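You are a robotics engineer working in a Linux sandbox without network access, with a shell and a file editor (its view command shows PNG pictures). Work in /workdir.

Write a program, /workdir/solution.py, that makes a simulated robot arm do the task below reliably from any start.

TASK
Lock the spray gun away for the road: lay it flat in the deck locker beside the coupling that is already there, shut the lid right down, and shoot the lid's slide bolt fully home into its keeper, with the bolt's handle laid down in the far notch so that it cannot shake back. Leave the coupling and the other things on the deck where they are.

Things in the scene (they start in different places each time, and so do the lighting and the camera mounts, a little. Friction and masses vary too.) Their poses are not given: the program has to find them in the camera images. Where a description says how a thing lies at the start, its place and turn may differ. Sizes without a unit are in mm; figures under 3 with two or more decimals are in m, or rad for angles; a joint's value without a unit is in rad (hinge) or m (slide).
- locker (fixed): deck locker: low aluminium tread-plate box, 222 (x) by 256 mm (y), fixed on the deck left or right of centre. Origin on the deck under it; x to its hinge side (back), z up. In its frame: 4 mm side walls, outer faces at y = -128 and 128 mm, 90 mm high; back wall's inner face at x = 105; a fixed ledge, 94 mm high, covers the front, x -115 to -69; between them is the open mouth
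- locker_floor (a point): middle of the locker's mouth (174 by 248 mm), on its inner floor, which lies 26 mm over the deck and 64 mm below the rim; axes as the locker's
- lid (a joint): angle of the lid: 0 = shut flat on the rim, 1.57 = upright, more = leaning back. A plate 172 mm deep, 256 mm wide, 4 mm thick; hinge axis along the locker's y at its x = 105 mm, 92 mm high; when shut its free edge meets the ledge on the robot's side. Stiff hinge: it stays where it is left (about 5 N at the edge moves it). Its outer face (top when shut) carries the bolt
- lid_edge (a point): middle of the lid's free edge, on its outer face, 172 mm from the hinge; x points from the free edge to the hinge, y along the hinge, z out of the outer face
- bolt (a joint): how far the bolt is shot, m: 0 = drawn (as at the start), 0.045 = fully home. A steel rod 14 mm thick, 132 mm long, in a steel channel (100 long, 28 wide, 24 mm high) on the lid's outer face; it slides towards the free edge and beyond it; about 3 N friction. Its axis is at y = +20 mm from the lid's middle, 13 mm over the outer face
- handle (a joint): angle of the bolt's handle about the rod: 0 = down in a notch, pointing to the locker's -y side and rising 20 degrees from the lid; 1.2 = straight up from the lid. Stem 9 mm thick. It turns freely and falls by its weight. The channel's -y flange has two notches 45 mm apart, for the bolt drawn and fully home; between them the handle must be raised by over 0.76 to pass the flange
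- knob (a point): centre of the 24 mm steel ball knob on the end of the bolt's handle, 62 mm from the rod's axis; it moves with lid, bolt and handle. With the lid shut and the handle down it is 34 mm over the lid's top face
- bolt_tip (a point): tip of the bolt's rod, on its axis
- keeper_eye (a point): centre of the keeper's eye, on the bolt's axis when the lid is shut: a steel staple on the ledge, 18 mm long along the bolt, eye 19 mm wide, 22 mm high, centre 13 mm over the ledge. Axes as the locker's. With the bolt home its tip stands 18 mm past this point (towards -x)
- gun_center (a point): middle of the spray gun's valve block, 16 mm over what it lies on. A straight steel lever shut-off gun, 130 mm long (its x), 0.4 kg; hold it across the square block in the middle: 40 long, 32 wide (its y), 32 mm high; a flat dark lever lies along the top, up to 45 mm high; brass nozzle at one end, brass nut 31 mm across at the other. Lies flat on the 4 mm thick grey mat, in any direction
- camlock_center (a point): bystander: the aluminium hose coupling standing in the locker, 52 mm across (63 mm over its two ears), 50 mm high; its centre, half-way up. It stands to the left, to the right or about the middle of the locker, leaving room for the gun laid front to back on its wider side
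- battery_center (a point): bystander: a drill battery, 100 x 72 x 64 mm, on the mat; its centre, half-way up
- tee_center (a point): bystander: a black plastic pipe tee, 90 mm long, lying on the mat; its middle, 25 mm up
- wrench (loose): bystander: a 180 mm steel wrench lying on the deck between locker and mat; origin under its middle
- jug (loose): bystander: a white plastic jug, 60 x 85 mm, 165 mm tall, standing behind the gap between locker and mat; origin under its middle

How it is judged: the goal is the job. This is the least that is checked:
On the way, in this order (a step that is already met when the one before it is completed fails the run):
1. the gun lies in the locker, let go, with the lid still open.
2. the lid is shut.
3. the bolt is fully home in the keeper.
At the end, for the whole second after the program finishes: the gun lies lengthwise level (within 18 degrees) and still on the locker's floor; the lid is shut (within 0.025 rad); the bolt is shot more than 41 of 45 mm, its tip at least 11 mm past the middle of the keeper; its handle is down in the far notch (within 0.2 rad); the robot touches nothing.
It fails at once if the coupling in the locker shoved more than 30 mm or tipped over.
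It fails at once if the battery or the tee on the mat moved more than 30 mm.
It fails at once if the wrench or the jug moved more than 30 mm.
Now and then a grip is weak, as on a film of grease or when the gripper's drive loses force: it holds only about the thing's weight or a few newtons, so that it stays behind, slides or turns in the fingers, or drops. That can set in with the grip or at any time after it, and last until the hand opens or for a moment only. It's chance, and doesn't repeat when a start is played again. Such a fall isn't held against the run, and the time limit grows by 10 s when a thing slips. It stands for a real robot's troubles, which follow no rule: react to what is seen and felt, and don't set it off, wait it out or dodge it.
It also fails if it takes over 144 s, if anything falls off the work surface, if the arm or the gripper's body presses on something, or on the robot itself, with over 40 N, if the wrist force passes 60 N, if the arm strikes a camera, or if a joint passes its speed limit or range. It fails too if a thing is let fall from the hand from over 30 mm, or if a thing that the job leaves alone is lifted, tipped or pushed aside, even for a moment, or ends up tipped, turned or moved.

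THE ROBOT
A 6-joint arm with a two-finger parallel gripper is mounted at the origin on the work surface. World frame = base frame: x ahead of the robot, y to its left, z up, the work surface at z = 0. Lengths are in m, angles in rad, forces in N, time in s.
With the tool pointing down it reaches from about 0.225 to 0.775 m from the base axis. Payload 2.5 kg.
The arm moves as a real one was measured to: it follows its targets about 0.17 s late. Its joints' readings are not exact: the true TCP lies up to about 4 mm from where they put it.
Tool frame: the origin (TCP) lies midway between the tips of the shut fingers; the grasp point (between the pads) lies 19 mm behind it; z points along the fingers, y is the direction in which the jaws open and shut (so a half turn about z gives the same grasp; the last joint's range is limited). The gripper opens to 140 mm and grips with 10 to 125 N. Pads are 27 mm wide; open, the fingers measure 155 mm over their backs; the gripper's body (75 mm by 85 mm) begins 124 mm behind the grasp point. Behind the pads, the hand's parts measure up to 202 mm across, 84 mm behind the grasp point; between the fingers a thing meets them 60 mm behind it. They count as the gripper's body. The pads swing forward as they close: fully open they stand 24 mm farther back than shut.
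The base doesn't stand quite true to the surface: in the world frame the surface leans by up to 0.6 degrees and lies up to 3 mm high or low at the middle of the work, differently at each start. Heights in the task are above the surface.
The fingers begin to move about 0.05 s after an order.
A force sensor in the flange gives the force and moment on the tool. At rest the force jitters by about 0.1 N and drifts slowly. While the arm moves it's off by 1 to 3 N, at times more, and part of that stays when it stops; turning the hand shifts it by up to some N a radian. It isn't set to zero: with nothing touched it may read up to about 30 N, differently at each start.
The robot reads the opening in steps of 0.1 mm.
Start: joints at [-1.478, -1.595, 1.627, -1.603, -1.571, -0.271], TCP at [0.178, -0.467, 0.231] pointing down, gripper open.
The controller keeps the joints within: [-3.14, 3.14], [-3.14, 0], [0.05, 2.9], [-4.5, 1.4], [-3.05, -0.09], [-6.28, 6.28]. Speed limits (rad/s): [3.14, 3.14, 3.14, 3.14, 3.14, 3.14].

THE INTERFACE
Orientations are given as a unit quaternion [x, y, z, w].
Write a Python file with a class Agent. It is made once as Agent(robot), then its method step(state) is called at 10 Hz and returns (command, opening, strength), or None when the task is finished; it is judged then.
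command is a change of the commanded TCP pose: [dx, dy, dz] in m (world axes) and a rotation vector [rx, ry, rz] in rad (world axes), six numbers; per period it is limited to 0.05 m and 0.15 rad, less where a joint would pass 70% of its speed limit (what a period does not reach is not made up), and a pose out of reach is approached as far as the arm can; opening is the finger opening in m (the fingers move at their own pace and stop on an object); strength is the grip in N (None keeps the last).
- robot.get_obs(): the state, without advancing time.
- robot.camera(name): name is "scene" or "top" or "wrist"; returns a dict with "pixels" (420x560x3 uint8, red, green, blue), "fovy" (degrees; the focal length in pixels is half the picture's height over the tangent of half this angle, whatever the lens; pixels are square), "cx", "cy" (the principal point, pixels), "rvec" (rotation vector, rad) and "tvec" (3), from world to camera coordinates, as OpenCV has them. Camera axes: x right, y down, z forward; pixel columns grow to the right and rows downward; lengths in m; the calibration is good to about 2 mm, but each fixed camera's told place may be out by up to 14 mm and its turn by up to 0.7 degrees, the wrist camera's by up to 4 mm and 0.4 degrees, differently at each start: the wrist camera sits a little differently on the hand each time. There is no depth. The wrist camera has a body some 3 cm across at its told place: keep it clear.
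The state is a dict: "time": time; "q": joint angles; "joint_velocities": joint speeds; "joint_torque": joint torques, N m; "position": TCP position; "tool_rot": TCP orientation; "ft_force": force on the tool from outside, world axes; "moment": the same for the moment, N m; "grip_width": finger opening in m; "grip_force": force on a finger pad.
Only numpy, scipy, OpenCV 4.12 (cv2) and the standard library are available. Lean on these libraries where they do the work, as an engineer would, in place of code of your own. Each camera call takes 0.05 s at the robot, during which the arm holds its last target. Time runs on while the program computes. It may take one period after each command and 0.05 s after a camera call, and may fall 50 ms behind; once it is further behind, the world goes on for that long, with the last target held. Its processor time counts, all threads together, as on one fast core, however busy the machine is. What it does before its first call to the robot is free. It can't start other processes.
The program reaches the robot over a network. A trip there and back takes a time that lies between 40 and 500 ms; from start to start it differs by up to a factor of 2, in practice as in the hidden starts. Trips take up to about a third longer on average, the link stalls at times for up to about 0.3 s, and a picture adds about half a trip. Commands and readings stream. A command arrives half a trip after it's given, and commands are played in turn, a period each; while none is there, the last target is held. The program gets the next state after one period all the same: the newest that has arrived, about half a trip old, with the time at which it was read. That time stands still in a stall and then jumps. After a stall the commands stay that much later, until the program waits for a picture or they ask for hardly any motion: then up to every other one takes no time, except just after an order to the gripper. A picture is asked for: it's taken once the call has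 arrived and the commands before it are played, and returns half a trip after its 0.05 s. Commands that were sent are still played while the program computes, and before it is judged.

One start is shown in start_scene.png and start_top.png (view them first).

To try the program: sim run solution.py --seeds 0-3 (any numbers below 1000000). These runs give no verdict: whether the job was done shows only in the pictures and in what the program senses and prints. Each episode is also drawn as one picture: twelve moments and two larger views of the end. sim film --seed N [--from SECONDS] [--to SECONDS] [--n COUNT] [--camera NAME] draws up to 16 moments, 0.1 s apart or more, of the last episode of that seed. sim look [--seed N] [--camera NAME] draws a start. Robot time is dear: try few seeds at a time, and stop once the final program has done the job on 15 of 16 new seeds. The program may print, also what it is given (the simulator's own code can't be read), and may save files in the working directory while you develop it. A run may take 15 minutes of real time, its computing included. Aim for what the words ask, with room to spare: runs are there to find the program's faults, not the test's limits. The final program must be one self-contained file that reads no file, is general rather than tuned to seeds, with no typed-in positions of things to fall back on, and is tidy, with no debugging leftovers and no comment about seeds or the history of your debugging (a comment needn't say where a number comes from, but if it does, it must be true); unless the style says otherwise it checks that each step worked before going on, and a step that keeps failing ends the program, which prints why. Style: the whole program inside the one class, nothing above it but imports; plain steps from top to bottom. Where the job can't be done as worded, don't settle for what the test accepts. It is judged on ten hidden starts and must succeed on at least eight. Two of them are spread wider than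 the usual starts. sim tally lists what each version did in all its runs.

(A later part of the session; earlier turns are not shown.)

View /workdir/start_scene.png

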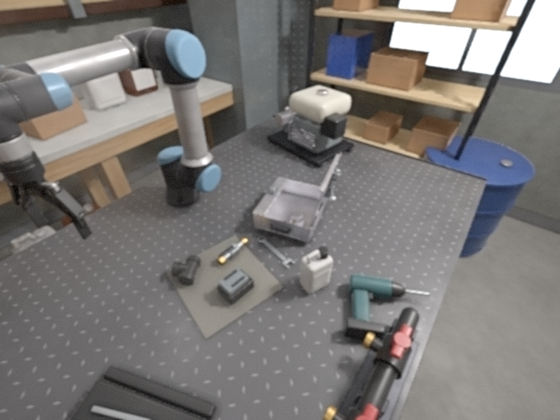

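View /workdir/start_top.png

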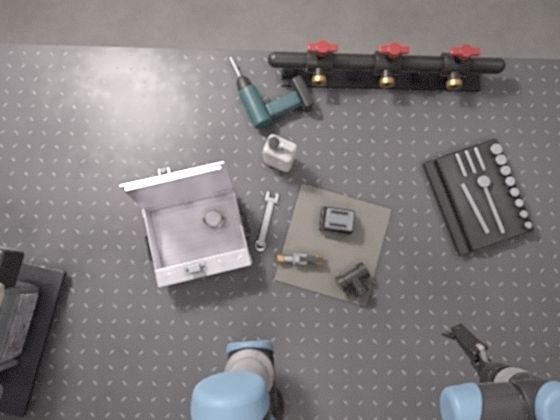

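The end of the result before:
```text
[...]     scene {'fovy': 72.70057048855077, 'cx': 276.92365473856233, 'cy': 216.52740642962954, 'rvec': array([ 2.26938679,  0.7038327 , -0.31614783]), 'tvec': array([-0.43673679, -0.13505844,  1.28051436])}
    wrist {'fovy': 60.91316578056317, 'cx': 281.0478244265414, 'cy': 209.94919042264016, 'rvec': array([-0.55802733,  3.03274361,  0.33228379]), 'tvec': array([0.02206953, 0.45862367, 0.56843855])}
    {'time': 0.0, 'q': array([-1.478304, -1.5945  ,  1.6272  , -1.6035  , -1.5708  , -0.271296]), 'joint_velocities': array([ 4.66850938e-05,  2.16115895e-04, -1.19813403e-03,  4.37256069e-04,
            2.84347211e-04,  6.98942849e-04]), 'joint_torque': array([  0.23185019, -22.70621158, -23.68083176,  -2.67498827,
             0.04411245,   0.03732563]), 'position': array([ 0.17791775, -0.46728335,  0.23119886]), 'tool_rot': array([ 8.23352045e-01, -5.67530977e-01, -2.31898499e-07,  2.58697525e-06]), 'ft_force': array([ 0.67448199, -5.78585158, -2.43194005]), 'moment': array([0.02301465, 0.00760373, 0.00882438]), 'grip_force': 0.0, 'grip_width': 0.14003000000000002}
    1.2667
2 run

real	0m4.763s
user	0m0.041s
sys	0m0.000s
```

```bash
cd /workdir; cat > t0.py <<'E'
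import pickle,glob,numpy as np
from scipy.spatial.transform import Rotation as R
np.set_printoptions(precision=4,suppress=True)
for f in glob.glob('data/start*'):
    d=pickle.load(open(f,'rb'))
    for n in ('top','scene','wrist'):
        c=d[n];Rc=R.from_rotvec(c['rvec']).as_matrix();C=-Rc.T@c['tvec'];print(n,C,Rc[2])
    Rt=R.from_quat(d['st']['tool_rot']).as_matrix()
    print(Rt);print(Rt.T@(C-d['st']['position']));print(Rt.T@Rc.T)
E
python3 t0.py; ls pics; sim tally
```

```text
top [ 0.366  -0.0364  1.3148] [ 0.1543  0.0066 -0.988 ]
scene [ 0.9495 -0.593   0.8093] [-0.4423  0.5924 -0.6734]
wrist [ 0.2241 -0.5255  0.4556] [-0.0777  0.2022 -0.9762]
[[ 0.3558 -0.9346 -0.    ]
 [-0.9346 -0.3558 -0.    ]
 [ 0.      0.     -1.    ]]
[ 0.0709 -0.0225 -0.2244]
[[ 0.0002 -0.9762 -0.2167]
 [ 1.      0.0001  0.0007]
 [-0.0006 -0.2167  0.9762]]
top [ 0.3659 -0.0047  1.289 ] [ 0.1519 -0.0192 -0.9882]
scene [ 0.9436 -0.5649  0.7995] [-0.4157  0.5744 -0.7052]
wrist [ 0.2241 -0.5255  0.4556] [-0.0777  0.2022 -0.9762]
[[ 0.3558 -0.9346 -0.    ]
 [-0.9346 -0.3558 -0.    ]
 [ 0.      0.     -1.    ]]
[ 0.0709 -0.0225 -0.2244]
[[ 0.0002 -0.9762 -0.2167]
 [ 1.      0.0001  0.0007]
 [-0.0006 -0.2167  0.9762]]
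look_1.png
look_2.png
look_3.png
look_4.png
look_5.png
version 1, probe0.py: 2 runs, on seeds 0-1; peak wrist force 0 N, highest fall 0 mm, largest shift of a thing to be left alone 0 mm
The program as it stands hasn't run.
```

```bash
cd /workdir; cat > t0.py <<'E'
import pickle,glob,numpy as np,cv2
from scipy.spatial.transform import Rotation as R
np.set_printoptions(precision=4,suppress=True)
def bp(c,u,v,z):
    f=210/np.tan(np.radians(c['fovy']/2));Rc=R.from_rotvec(c['rvec']).as_matrix();C=-Rc.T@c['tvec']
    d=Rc.T@np.array([(u-c['cx'])/f,(v-c['cy'])/f,1]);return C+d*(z-C[2])/d[2]
d=pickle.load(open('data/start_-0.0307.pkl','rb'))
c=d['top']
for p in [(107,280,.094),(196,304,.094),(220,232,.094),(342,196,.02),(257,165,.15),(162,241,.076),(116,184,.264),(214,210,.264)]: print(bp(c,*p))
cv2.imwrite('a.png',cv2.resize(c['pixels'][120:330,80:430,::-1],None,fx=4,fy=4,interpolation=cv2.INTER_CUBIC))
def fk(q):
    dd=[.1625,0,0,.1333,.0997,.0996];a=[0,-.425,-.3922,0,0,0];al=[np.pi/2,0,0,np.pi/2,-np.pi/2,0]
    T=np.diag([-1,-1,1,1.])
    for i in range(6):
        c,s=np.cos(q[i]),np.sin(q[i]);ca,sa=np.cos(al[i]),np.sin(al[i])
        T=T@np.array([[c,-s*ca,s*sa,a[i]*c],[s,c*ca,-c*sa,a[i]*s],[0,sa,ca,dd[i]],[0,0,0,1]])
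    return T
print(fk(d['st']['q']))
E
python3 t0.py
```

View /workdir/a.png

```text
[0.3708 0.4401 0.094 ]
[0.3068 0.1901 0.094 ]
[0.5066 0.129  0.094 ]
[ 0.6265 -0.2282  0.02  ]
[0.6865 0.0238 0.15  ]
[0.482  0.2967 0.076 ]
[0.6054 0.3667 0.264 ]
[0.5411 0.122  0.264 ]
[[-0.9346 -0.3558 -0.      0.1772]
 [-0.3558  0.9346 -0.     -0.4672]
 [ 0.     -0.     -1.      0.475 ]
 [ 0.      0.      0.      1.    ]]
```

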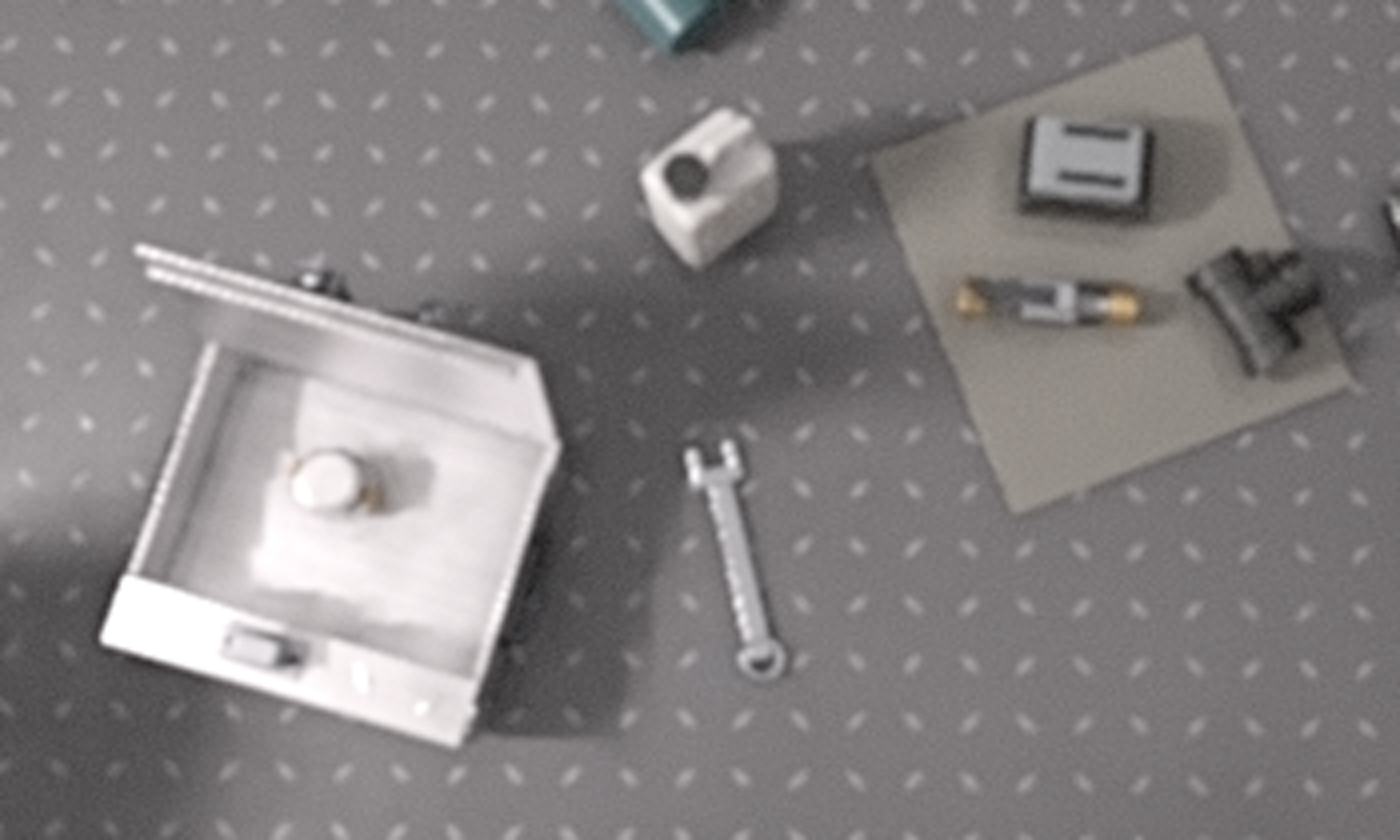

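```bash
cd /workdir; cat > probe1.py <<'E'
import numpy as np, pickle
from scipy.spatial.transform import Rotation as R
class Agent:
    def __init__(s, robot):
        s.r=robot; s.plan=s.run(); s.open=0.14; s.log=[]; s.pics=[]; s.p=None
    def step(s, st):
        s.st=st
        if s.p is None:
            s.p=st['position'].copy(); s.R=R.from_quat(st['tool_rot'])
        c=next(s.plan,None)
        s.log.append((st,s.p.copy(),s.R.as_quat(),s.open))
        if c is None:
            pickle.dump((s.log,s.pics),open('/workdir/data/probe1.pkl','wb')); return None
        return c,s.open,40
    def down(s,yaw): return R.from_euler('z',yaw)*R.from_euler('x',np.pi)
    def move(s,p,yaw,v=0.3,w=1.0):
        p0=s.p.copy();p=np.array(p);m=s.R.as_matrix();y0=getattr(s,'yaw',np.arctan2(m[1,0],m[0,0]))
        n=int(np.ceil(15*max(np.linalg.norm(p-p0)/v,abs(yaw-y0)/w)))+2
        for i in range(1,n+1):
            t=i/n;t=t*t*(3-2*t)
            pn=p0+(p-p0)*t;Rn=s.down(y0+(yaw-y0)*t)
            c=np.r_[pn-s.p,(Rn*s.R.inv()).as_rotvec()];s.p=pn;s.R=Rn
            yield c
        s.yaw=yaw
    def wait(s,n):
        for i in range(n): yield np.zeros(6)
    def snap(s,names=('wrist',)):
        yield from s.wait(5)
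        for n in names:
            c=s.r.camera(n);s.pics.append((n,c,s.r.get_obs(),s.p.copy(),s.R.as_quat()))
    def run(s):
        yield from s.snap()
        yield from s.move([.555,-.228,.25],0); yield from s.snap()
        yield from s.move([.57,-.228,.12],0); yield from s.snap()
        s.open=0.06; yield from s.wait(5); yield from s.snap(('wrist','scene'))
        s.open=0.0; yield from s.wait(5); yield from s.snap(('wrist','scene'))
        s.open=0.14
        yield from s.move([.626,-.29,.16],1.57); yield from s.snap()
        yield from s.move([.55,-.228,.33],0)
        yield from s.move([.38,.30,.33],-.25); yield from s.snap()
        yield from s.move([.30,.32,.22],-.25); yield from s.snap()
        yield from s.move([.38,.30,.33],-.25)
        yield from s.move([.43,.22,.33],1.32); yield from s.snap()
        yield from s.move([.50,.27,.33],2.89); yield from s.snap()
        yield from s.move([.62,.24,.33],2.89); yield from s.snap()
        yield from s.move([.55,.26,.33],-.25); yield from s.snap()
E
time sim run probe1.py --seeds 0
cat > t1.py <<'E'
import pickle,numpy as np,cv2
log,pics=pickle.load(open('data/probe1.pkl','rb'))
ims=[p[1]['pixels'][:,:,::-1] for p in pics]
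print(len(ims))
while len(ims)%3: ims.append(ims[0]*0)
cv2.imwrite('a.png',np.vstack([np.hstack(ims[i:i+3]) for i in range(0,len(ims),3)]))
np.set_printoptions(precision=4,suppress=True,linewidth=200)
for n,c,o,p,q in pics: print(n,o['time'],o['position']-p,o['ft_force'],o['grip_width'],o['q'])
for st,p,q,op in log[:75]: print(round(st['time'],2),p,st['position'],st['ft_force'],op,round(st['grip_width'],4))
E
python3 t1.py
```

View /workdir/a.png

```text
seed 0: ran (41.17 s)
  peaks (forces smoothed over 0.04 s; joint_speed as a share of its limit): {'wrist_N': 1.59, 'joint_speed': 0.32}
seed 0 drawn, picture: /workdir/pics/film_3_0.png
1 run
14
wrist 0.9167 [0. 0. 0.] [ 3.4226  5.9128 -9.2146] 0.14003000000000002 [-1.4783 -1.5945  1.6272 -1.6035 -1.5708 -0.2713]
wrist 4.625 [-0. -0.  0.] [-3.2282  3.3522 -9.8018] 0.14003000000000002 [-0.615  -1.3497  1.3084 -1.5294 -1.5708 -0.615 ]
wrist 6.6 [-0. -0. -0.] [-2.3272  3.4465 -9.3869] 0.14003000000000002 [-0.6006 -1.2801  1.5548 -1.8454 -1.5708 -0.6005]
wrist 8.1667 [ 0. -0.  0.] [-2.4783  3.6661 -9.5219] 0.05995 [-0.6006 -1.2801  1.5548 -1.8454 -1.5708 -0.6005]
scene 8.7 [ 0. -0.  0.] [-2.1539  3.7357 -9.6422] 0.05995 [-0.6006 -1.2801  1.5548 -1.8454 -1.5708 -0.6005]
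wrist 10.3833 [ 0. -0.  0.] [-2.6698  3.53   -9.4127] 0.0 [-0.6006 -1.2801  1.5548 -1.8454 -1.5708 -0.6005]
scene 10.925 [ 0. -0.  0.] [-2.563   3.6646 -9.6806] 0.0 [-0.6006 -1.2801  1.5548 -1.8454 -1.5708 -0.6005]
wrist 14.6417 [-0.  0. -0.] [-1.5149 -3.9675 -9.9204] 0.14003000000000002 [-0.6293 -1.1154  1.2198 -1.6751 -1.5708 -2.1993]
wrist 21.3167 [ 0. -0. -0.] [ -1.9961   4.3178 -10.0904] 0.14003000000000002 [ 0.3879 -1.6112  1.3895 -1.3491 -1.5708  0.6378]
wrist 23.3417 [ 0. -0.  0.] [-1.4264  3.9343 -9.1398] 0.14003000000000002 [ 0.5072 -1.7457  1.7907 -1.6158 -1.5708  0.7572]
wrist 27.9667 [ 0.  0. -0.] [-2.9261 -2.8782 -9.8378] 0.14003000000000002 [ 0.1918 -1.614   1.3921 -1.3489 -1.5708 -1.1281]
wrist 31.7 [-0. -0. -0.] [ 5.9339 -3.6067 -9.8188] 0.14003000000000002 [ 0.2571 -1.4026  1.1661 -1.3343 -1.5708 -2.6329]
wrist 33.6583 [-0.  0. -0.] [ 5.3652 -3.1219 -9.8131] 0.14003000000000002 [ 0.1664 -1.1337  0.8069 -1.244  -1.5708 -2.7236]
wrist 39.7083 [ 0. -0. -0.] [-1.6896  4.8242 -9.591 ] 0.14003000000000002 [ 0.2195 -1.2972  1.0348 -1.3084 -1.5708  0.4695]
0.0 [ 0.1779 -0.4673  0.2312] [ 0.1779 -0.4673  0.2312] [ 3.2353  5.6267 -9.387 ] 0.14 0.14
0.0 [ 0.1779 -0.4673  0.2312] [ 0.1779 -0.4673  0.2312] [ 3.2353  5.6267 -9.387 ] 0.14 0.14
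0.0 [ 0.1779 -0.4673  0.2312] [ 0.1779 -0.4673  0.2312] [ 3.2353  5.6267 -9.387 ] 0.14 0.14
0.1 [ 0.1779 -0.4673  0.2312] [ 0.1779 -0.4673  0.2312] [ 3.2134  5.4221 -9.2544] 0.14 0.14
0.24 [ 0.1779 -0.4673  0.2312] [ 0.1779 -0.4673  0.2312] [ 3.235   5.5927 -9.3278] 0.14 0.14
0.33 [ 0.1797 -0.4662  0.2313] [ 0.1779 -0.4673  0.2312] [ 3.1755  5.88   -9.6112] 0.14 0.14
1.03 [ 0.1848 -0.4629  0.2315] [ 0.1779 -0.4673  0.2312] [ 3.3363  5.697  -9.2043] 0.14 0.14
1.12 [ 0.1929 -0.4578  0.2319] [ 0.1779 -0.4673  0.2312] [ 3.0835  5.5171 -9.3944] 0.14 0.14
1.21 [ 0.2038 -0.4509  0.2325] [ 0.1779 -0.4673  0.2312] [ 3.1526  5.4807 -9.4024] 0.14 0.14
1.35 [ 0.2171 -0.4424  0.2332] [ 0.178  -0.4672  0.2312] [ 3.2459  5.1309 -9.308 ] 0.14 0.14
1.44 [ 0.2327 -0.4326  0.2339] [ 0.1788 -0.4667  0.2312] [ 3.0059  5.7035 -9.8068] 0.14 0.14
1.54 [ 0.2501 -0.4215  0.2348] [ 0.1807 -0.4655  0.2313] [ 2.349   5.566  -9.6144] 0.14 0.14
1.59 [ 0.269  -0.4095  0.2357] [ 0.1826 -0.4643  0.2314] [ 2.0837  5.9285 -9.2748] 0.14 0.14
1.68 [ 0.2893 -0.3966  0.2368] [ 0.1881 -0.4608  0.2317] [ 1.5338  5.7753 -9.8514] 0.14 0.14
1.77 [ 0.3107 -0.3831  0.2378] [ 0.1953 -0.4564  0.232 ] [  1.942    6.2878 -10.711 ] 0.14 0.14
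1.95 [ 0.3327 -0.3691  0.2389] [ 0.2174 -0.4425  0.2331] [  2.9934   5.9908 -10.1119] 0.14 0.14
2.03 [ 0.3552 -0.3548  0.24  ] [ 0.23   -0.4346  0.2338] [ 2.4584  6.1547 -9.5277] 0.14 0.14
2.14 [ 0.3778 -0.3405  0.2412] [ 0.2484 -0.4231  0.2347] [ 0.8323  6.5309 -9.6619] 0.14 0.14
2.24 [ 0.4002 -0.3262  0.2423] [ 0.267  -0.4114  0.2356] [ 1.1816  4.9922 -9.1314] 0.14 0.14
2.31 [ 0.4223 -0.3122  0.2434] [ 0.2802 -0.4031  0.2363] [ 1.0258  6.3236 -8.5159] 0.14 0.14
2.39 [ 0.4436 -0.2987  0.2444] [ 0.2974 -0.3922  0.2372] [  0.0615   4.8831 -10.4953] 0.14 0.14
2.49 [ 0.4639 -0.2858  0.2455] [ 0.3189 -0.3787  0.2382] [ -0.8066   5.0287 -10.6979] 0.14 0.14
2.62 [ 0.4829 -0.2738  0.2464] [ 0.3483 -0.36    0.2397] [-0.1562  4.5617 -9.9261] 0.14 0.14
2.68 [ 0.5003 -0.2627  0.2473] [ 0.3614 -0.3517  0.2404] [ -0.8288   4.8939 -10.566 ] 0.14 0.14
2.78 [ 0.5158 -0.2529  0.248 ] [ 0.3839 -0.3375  0.2415] [  0.6489   5.331  -11.5372] 0.14 0.14
2.95 [ 0.5291 -0.2444  0.2487] [ 0.4206 -0.3142  0.2434] [-0.83    4.9821 -8.7487] 0.14 0.14
2.98 [ 0.54   -0.2375  0.2493] [ 0.4278 -0.3096  0.2438] [-1.5443  4.0134 -9.2501] 0.14 0.14
3.08 [ 0.5481 -0.2323  0.2497] [ 0.4487 -0.2963  0.2448] [-0.9628  5.6617 -9.0883] 0.14 0.14
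3.18 [ 0.5532 -0.2291  0.2499] [ 0.4685 -0.2836  0.2458] [ -2.0713   3.6267 -10.0748] 0.14 0.14
3.33 [ 0.555 -0.228  0.25 ] [ 0.4941 -0.2672  0.2471] [-1.2141  2.9928 -9.9159] 0.14 0.14
3.45 [ 0.555 -0.228  0.25 ] [ 0.5137 -0.2546  0.248 ] [-2.301   4.2463 -8.3923] 0.14 0.14
3.55 [ 0.555 -0.228  0.25 ] [ 0.5244 -0.2476  0.2485] [ -2.5885   3.1162 -10.3301] 0.14 0.14
3.65 [ 0.555 -0.228  0.25 ] [ 0.5336 -0.2417  0.249 ] [ -3.1914   3.6765 -10.1107] 0.14 0.14
3.68 [ 0.555 -0.228  0.25 ] [ 0.5366 -0.2398  0.2491] [-2.6633  3.6881 -9.4505] 0.14 0.14
3.78 [ 0.555 -0.228  0.25 ] [ 0.5448 -0.2346  0.2495] [-2.5605  2.6307 -9.13  ] 0.14 0.14
3.92 [ 0.5555 -0.228   0.2455] [ 0.552  -0.2299  0.2498] [-3.1811  3.7778 -9.8978] 0.14 0.14
4.67 [ 0.5569 -0.228   0.2336] [ 0.555 -0.228  0.25 ] [ -3.0007   3.1819 -10.0089] 0.14 0.14
4.77 [ 0.5589 -0.228   0.2163] [ 0.555 -0.228  0.25 ] [-3.1429  3.4745 -9.9331] 0.14 0.14
4.9 [ 0.5613 -0.228   0.1958] [ 0.555 -0.228  0.25 ] [-2.8706  3.7533 -9.8781] 0.14 0.14
5.01 [ 0.5637 -0.228   0.1742] [ 0.555  -0.228   0.2499] [-2.9097  3.408  -9.5449] 0.14 0.14
5.11 [ 0.5661 -0.228   0.1537] [ 0.5553 -0.228   0.2483] [-3.488   3.0894 -9.3394] 0.14 0.14
5.21 [ 0.5681 -0.228   0.1364] [ 0.5557 -0.2281  0.2449] [-3.1305  2.6003 -8.4114] 0.14 0.14
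5.23 [ 0.5695 -0.228   0.1245] [ 0.5559 -0.2281  0.2433] [-2.4901  2.7881 -8.2079] 0.14 0.14
5.33 [ 0.57  -0.228  0.12 ] [ 0.5572 -0.2282  0.2337] [-3.0725  3.4585 -8.9825] 0.14 0.14
5.49 [ 0.57  -0.228  0.12 ] [ 0.5603 -0.2283  0.2079] [-2.6093  2.4878 -8.1873] 0.14 0.14
5.56 [ 0.57  -0.228  0.12 ] [ 0.5618 -0.2283  0.1946] [-2.6484  3.4589 -8.1155] 0.14 0.14
5.71 [ 0.57  -0.228  0.12 ] [ 0.5653 -0.2282  0.164 ] [-1.6376  2.1779 -8.7764] 0.14 0.14
5.78 [ 0.57  -0.228  0.12 ] [ 0.5666 -0.2282  0.1516] [-2.6929  2.76   -9.4883] 0.14 0.14
5.83 [ 0.57  -0.228  0.12 ] [ 0.5676 -0.2281  0.142 ] [ -2.1254   3.0765 -10.1662] 0.14 0.14
6.01 [ 0.57  -0.228  0.12 ] [ 0.5694 -0.2279  0.1245] [-2.6023  4.167  -9.8508] 0.06 0.14
6.66 [ 0.57  -0.228  0.12 ] [ 0.57  -0.228  0.12 ] [-2.5064  3.7977 -9.3267] 0.06 0.14
6.76 [ 0.57  -0.228  0.12 ] [ 0.57  -0.228  0.12 ] [-2.4347  3.5978 -9.2762] 0.06 0.14
6.88 [ 0.57  -0.228  0.12 ] [ 0.57  -0.228  0.12 ] [-2.6178  3.6236 -9.6561] 0.06 0.14
6.99 [ 0.57  -0.228  0.12 ] [ 0.57  -0.228  0.12 ] [-2.0025  3.763  -9.397 ] 0.06 0.14
7.11 [ 0.57  -0.228  0.12 ] [ 0.57  -0.228  0.12 ] [ -2.6279   3.7896 -10.0001] 0.06 0.1135
7.18 [ 0.57  -0.228  0.12 ] [ 0.57  -0.228  0.12 ] [-2.75    3.7638 -9.7386] 0.06 0.0947
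7.27 [ 0.57  -0.228  0.12 ] [ 0.57  -0.228  0.12 ] [-2.9099  3.6345 -9.8068] 0.06 0.0739
7.39 [ 0.57  -0.228  0.12 ] [ 0.57  -0.228  0.12 ] [-2.4941  3.5797 -9.4061] 0.06 0.0601
7.47 [ 0.57  -0.228  0.12 ] [ 0.57  -0.228  0.12 ] [-2.3049  3.6671 -9.7893] 0.06 0.06
7.58 [ 0.57  -0.228  0.12 ] [ 0.57  -0.228  0.12 ] [-2.4426  3.7198 -9.4586] 0.0 0.06
8.81 [ 0.57  -0.228  0.12 ] [ 0.57  -0.228  0.12 ] [-2.3796  3.4349 -9.3536] 0.0 0.06
8.92 [ 0.57  -0.228  0.12 ] [ 0.57  -0.228  0.12 ] [-2.5272  3.5088 -9.6229] 0.0 0.06
9.02 [ 0.57  -0.228  0.12 ] [ 0.57  -0.228  0.12 ] [-2.2558  3.7354 -9.407 ] 0.0 0.06
9.07 [ 0.57  -0.228  0.12 ] [ 0.57  -0.228  0.12 ] [-2.3303  3.502  -9.8028] 0.0 0.06
9.22 [ 0.57  -0.228  0.12 ] [ 0.57  -0.228  0.12 ] [-2.4263  3.3002 -9.4239] 0.0 0.0481
9.32 [ 0.57  -0.228  0.12 ] [ 0.57  -0.228  0.12 ] [-2.4002  3.5523 -9.7694] 0.0 0.0231
9.42 [ 0.57  -0.228  0.12 ] [ 0.57  -0.228  0.12 ] [-2.3262  3.6115 -9.6774] 0.0 0.0008
9.51 [ 0.57  -0.228  0.12 ] [ 0.57  -0.228  0.12 ] [-2.2765  3.7456 -9.6975] 0.0 0.0
9.62 [ 0.57  -0.228  0.12 ] [ 0.57  -0.228  0.12 ] [-2.4118  3.5431 -9.4906] 0.0 0.0
9.72 [ 0.5702 -0.2283  0.1202] [ 0.57  -0.228  0.12 ] [-2.511   3.5471 -9.4808] 0.14 0.0
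10.99 [ 0.5709 -0.229   0.1207] [ 0.57  -0.228  0.12 ] [-2.6678  3.8911 -9.6237] 0.14 0.0
11.08 [ 0.5721 -0.2303  0.1215] [ 0.57  -0.228  0.12 ] [-2.3269  3.3189 -9.6681] 0.14 0.0
11.24 [ 0.5736 -0.232   0.1225] [ 0.57  -0.228  0.12 ] [-2.2637  3.6038 -9.8245] 0.14 0.0
11.37 [ 0.5754 -0.234   0.1239] [ 0.57  -0.228  0.12 ] [-2.7775  3.6044 -9.3126] 0.14 0.0041
11.45 [ 0.5776 -0.2364  0.1254] [ 0.5701 -0.2281  0.1201] [-2.6466  3.6093 -9.7039] 0.14 0.0244

real	0m45.332s
user	0m0.043s
sys	0m0.000s
```

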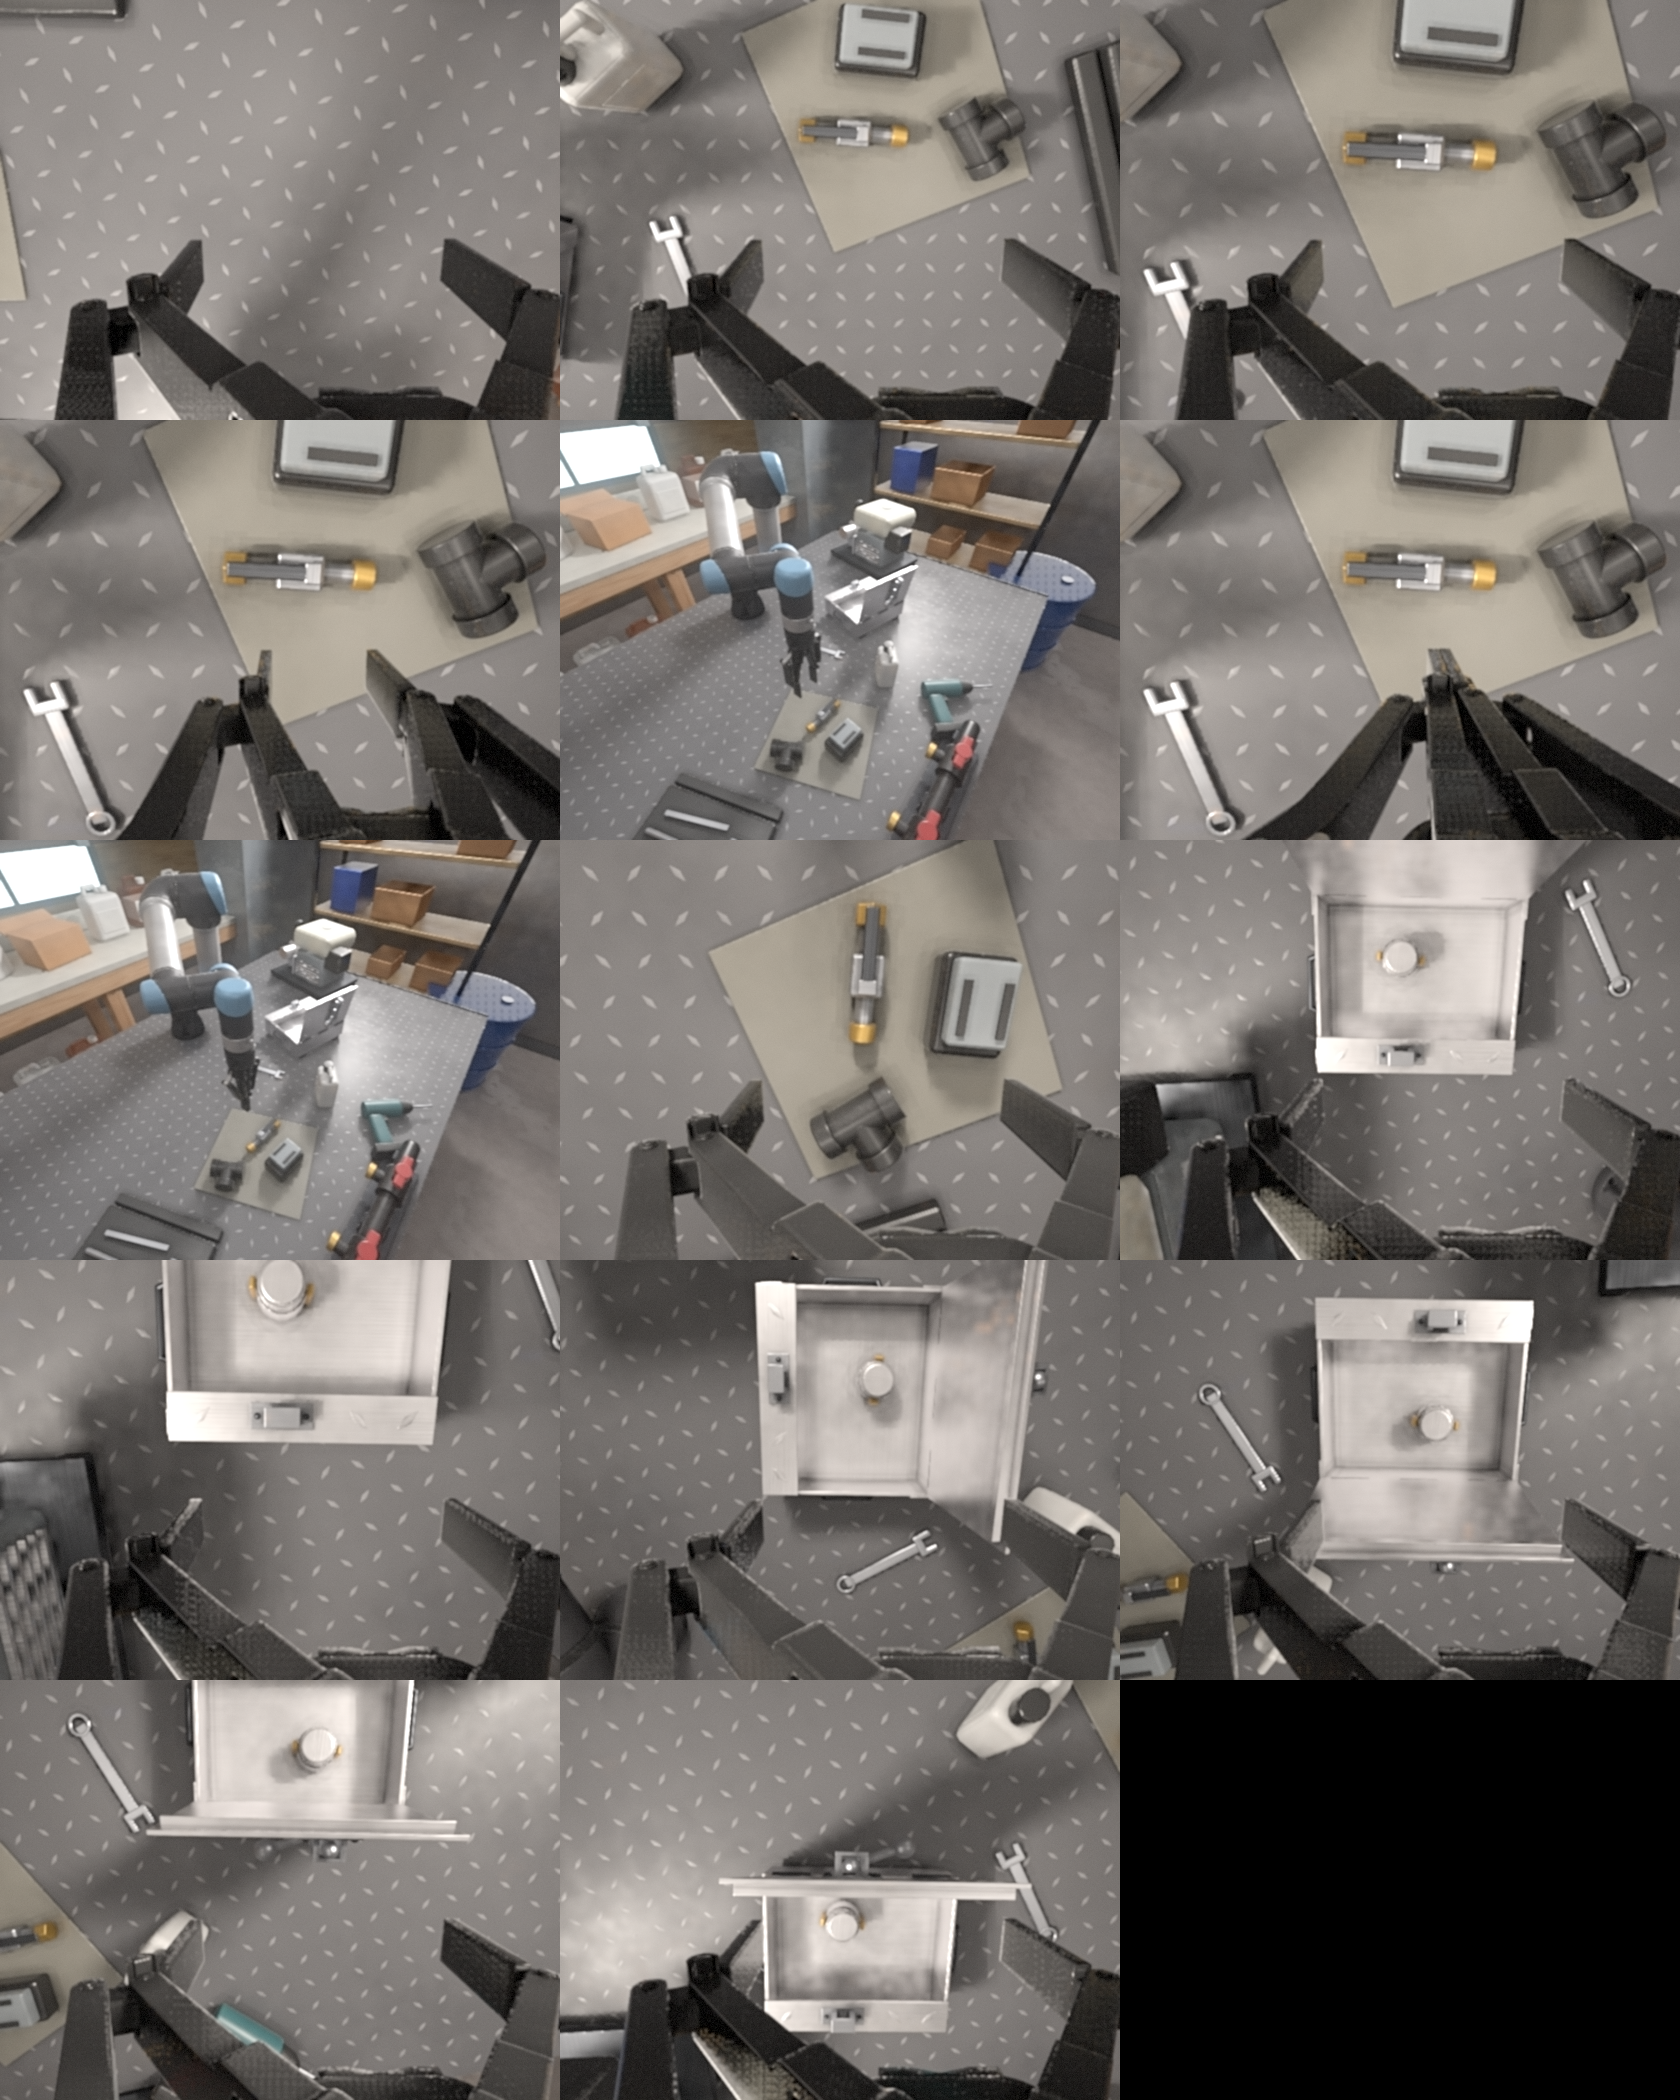

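```bash
cd /workdir; cat > ba.py <<'E'
import pickle,numpy as np,cv2,sys
from scipy.spatial.transform import Rotation as R
from scipy.optimize import least_squares
from scipy.spatial import cKDTree
np.set_printoptions(precision=4,suppress=True,linewidth=200)
log,pics=pickle.load(open('data/probe1.pkl','rb'))
V=[]
for n,c,o,p,q in pics:
    if n!='wrist' or o['grip_width']<0.1: continue
    g=cv2.cvtColor(c['pixels'],cv2.COLOR_RGB2GRAY).astype(np.float32)
    bg=cv2.medianBlur(g.astype(np.uint8),15).astype(np.float32)
    d=cv2.GaussianBlur(g,(0,0),.7)-bg
    n,l,st,ce=cv2.connectedComponentsWithStats((d>10).astype(np.uint8))
    pts=[]
    for i in range(1,n):
        x,y,w,h,a=st[i]
        if a<8 or a>150 or x<4 or y<4 or x+w>556 or y+h>416: continue
        sub=bg[y-3:y+h+3,x-3:x+w+3]
        if sub.max()-sub.min()>14 or sub.mean()<55 or d[y-3:y+h+3,x-3:x+w+3].min()<-8: continue
        ys,xs=np.nonzero(l==i);ww=d[ys,xs]-8
        pts.append((xs@ww/ww.sum(),ys@ww/ww.sum()))
    Rc=R.from_rotvec(c['rvec']).as_matrix();C=-Rc.T@c['tvec']
    V.append((np.array(pts),Rc,C))
f=210/np.tan(np.radians(pics[0][1]['fovy']/2));cx,cy=pics[0][1]['cx'],pics[0][1]['cy']
def bp(v,x):
    pts,Rc,C=v
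    n=(pts-[cx,cy])/(f*(1+x[11]));r2=(n**2).sum(1,keepdims=True);n=n*(1+x[9]*r2+x[10]*r2*r2)
    d=np.c_[n,np.ones(len(n))]@(Rc.T@R.from_rotvec(x[3:6]).as_matrix()).T
    C=C+Rc.T@x[:3]
    N=np.array([-x[6],-x[7],1]);t=(x[8]-x[6]*.5-N@C)/(d@N)
    return (C+d*t[:,None])[:,:2]
x=np.zeros(12)
for th in (.012,.010,.008,.006,.004,.003,.002,.002,.0015):
    P=[bp(v,x) for v in V];M=[]
    for i in range(len(V)):
        for j in range(i):
            dd,k=cKDTree(P[j]).query(P[i]);m=dd<th
            if m.sum()>8: M.append((i,j,np.nonzero(m)[0],k[m]))
    def res(x):
        P=[bp(v,x) for v in V]
        return np.r_[np.concatenate([(P[i][a]-P[j][b]).ravel() for i,j,a,b in M])*1000,x[:3]*100,x[3:6]*50,x[11]*1e5,x[10]*10]
    s=least_squares(res,x,loss='soft_l1',f_scale=.5,x_scale=.01);x=s.x
    print(th,len(s.fun),np.median(abs(s.fun)),x)
print([(i,j,len(a)) for i,j,a,b in M])
print('tool frame offs',R.from_quat(pics[0][2]['tool_rot']).as_matrix().T@V[0][1].T@x[:3])
E
python3 ba.py
python3 - <<'E'
import pickle,numpy as np,cv2
log,pics=pickle.load(open('/workdir/data/probe1.pkl','rb'))
z=lambda im,k:cv2.resize(np.ascontiguousarray(im[:,:,::-1]),None,fx=k,fy=k,interpolation=cv2.INTER_CUBIC)
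a=z(pics[2][1]['pixels'][100:300,160:480],4);b=z(pics[13][1]['pixels'][140:340,150:470],4)
cv2.imwrite('/workdir/a.png',np.vstack([a,b]))
E
```

View /workdir/a.png

```text
0.012 1912 0.4007868826199912 [-0.0031 -0.0036 -0.0004  0.0009  0.006  -0.0043 -0.0033  0.0065  0.005  -0.0001  0.0041 -0.    ]
0.01 1960 0.4125341451701875 [-0.0032 -0.0036 -0.0004  0.0009  0.0062 -0.0043 -0.0032  0.0066  0.005  -0.0007  0.0043 -0.    ]
0.008 1958 0.4121534498520707 [-0.0032 -0.0036 -0.0004  0.0009  0.0062 -0.0043 -0.0032  0.0066  0.005  -0.0007  0.0043 -0.    ]
0.006 1958 0.41215346918385687 [-0.0032 -0.0036 -0.0004  0.0009  0.0062 -0.0043 -0.0032  0.0066  0.005  -0.0007  0.0043 -0.    ]
0.004 1958 0.4121534729644716 [-0.0032 -0.0036 -0.0004  0.0009  0.0062 -0.0043 -0.0032  0.0066  0.005  -0.0007  0.0043 -0.    ]
0.003 1952 0.4095708080072702 [-0.0032 -0.0036 -0.0004  0.0009  0.0062 -0.0043 -0.0033  0.0066  0.0051 -0.0006  0.0042 -0.    ]
0.002 1860 0.38536494456323234 [-0.0032 -0.0036 -0.0004  0.0009  0.0061 -0.0042 -0.0035  0.0068  0.0051 -0.0004  0.0043 -0.    ]
0.002 1856 0.3844289222200703 [-0.0032 -0.0036 -0.0004  0.0009  0.0061 -0.0042 -0.0035  0.0068  0.0051 -0.0002  0.0041 -0.    ]
0.0015 1740 0.3554869638386915 [-0.0032 -0.0034 -0.0004  0.0013  0.0061 -0.0041 -0.0035  0.007   0.005  -0.0004  0.0035 -0.    ]
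[(1, 0, 29), (2, 1, 24), (3, 0, 15), (3, 1, 36), (3, 2, 12), (5, 4, 63), (6, 1, 9), (6, 4, 72), (6, 5, 56), (7, 1, 10), (7, 4, 58), (7, 5, 25), (7, 6, 52), (8, 1, 23), (8, 2, 10), (8, 4, 30), (8, 6, 45), (8, 7, 63), (9, 1, 17), (9, 4, 39), (9, 5, 13), (9, 6, 36), (9, 7, 52), (9, 8, 77)]
tool frame offs [ 0.0034 -0.0032  0.0003]
```

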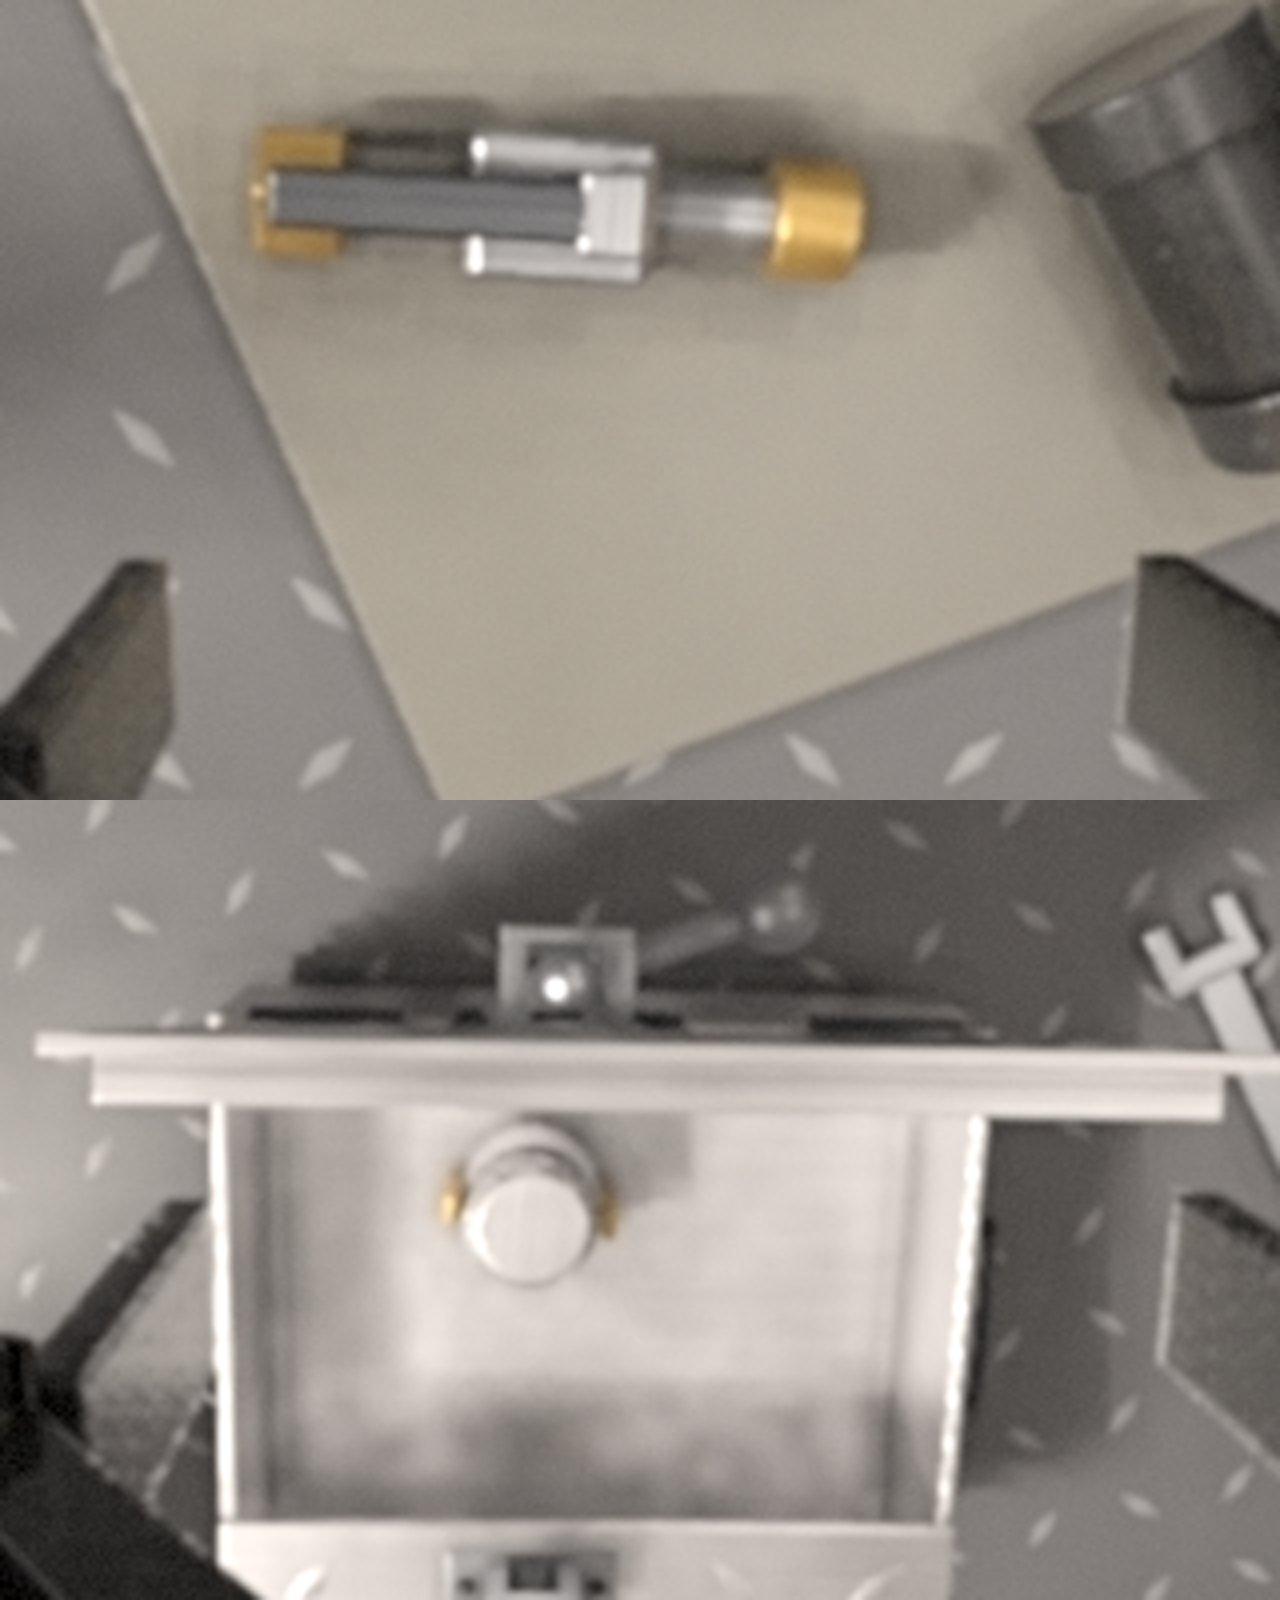

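```bash
cd /workdir; for s in $(seq 4 23); do p=$(sim look --seed $s --camera top | awk '{print $2}'); cp $p data/top_$s.png; done; for s in 0 1 2 3; do cp pics/look_$((s+1)).png data/top_$s.png; done
python3 - <<'E'
import cv2,numpy as np
ims=[cv2.imread(f'/workdir/data/top_{s}.png')[60:340,60:480] for s in range(4,24)]
cv2.imwrite('/workdir/a.png',np.vstack([np.hstack(ims[i:i+4]) for i in range(0,20,4)]))
E
```

View /workdir/a.png

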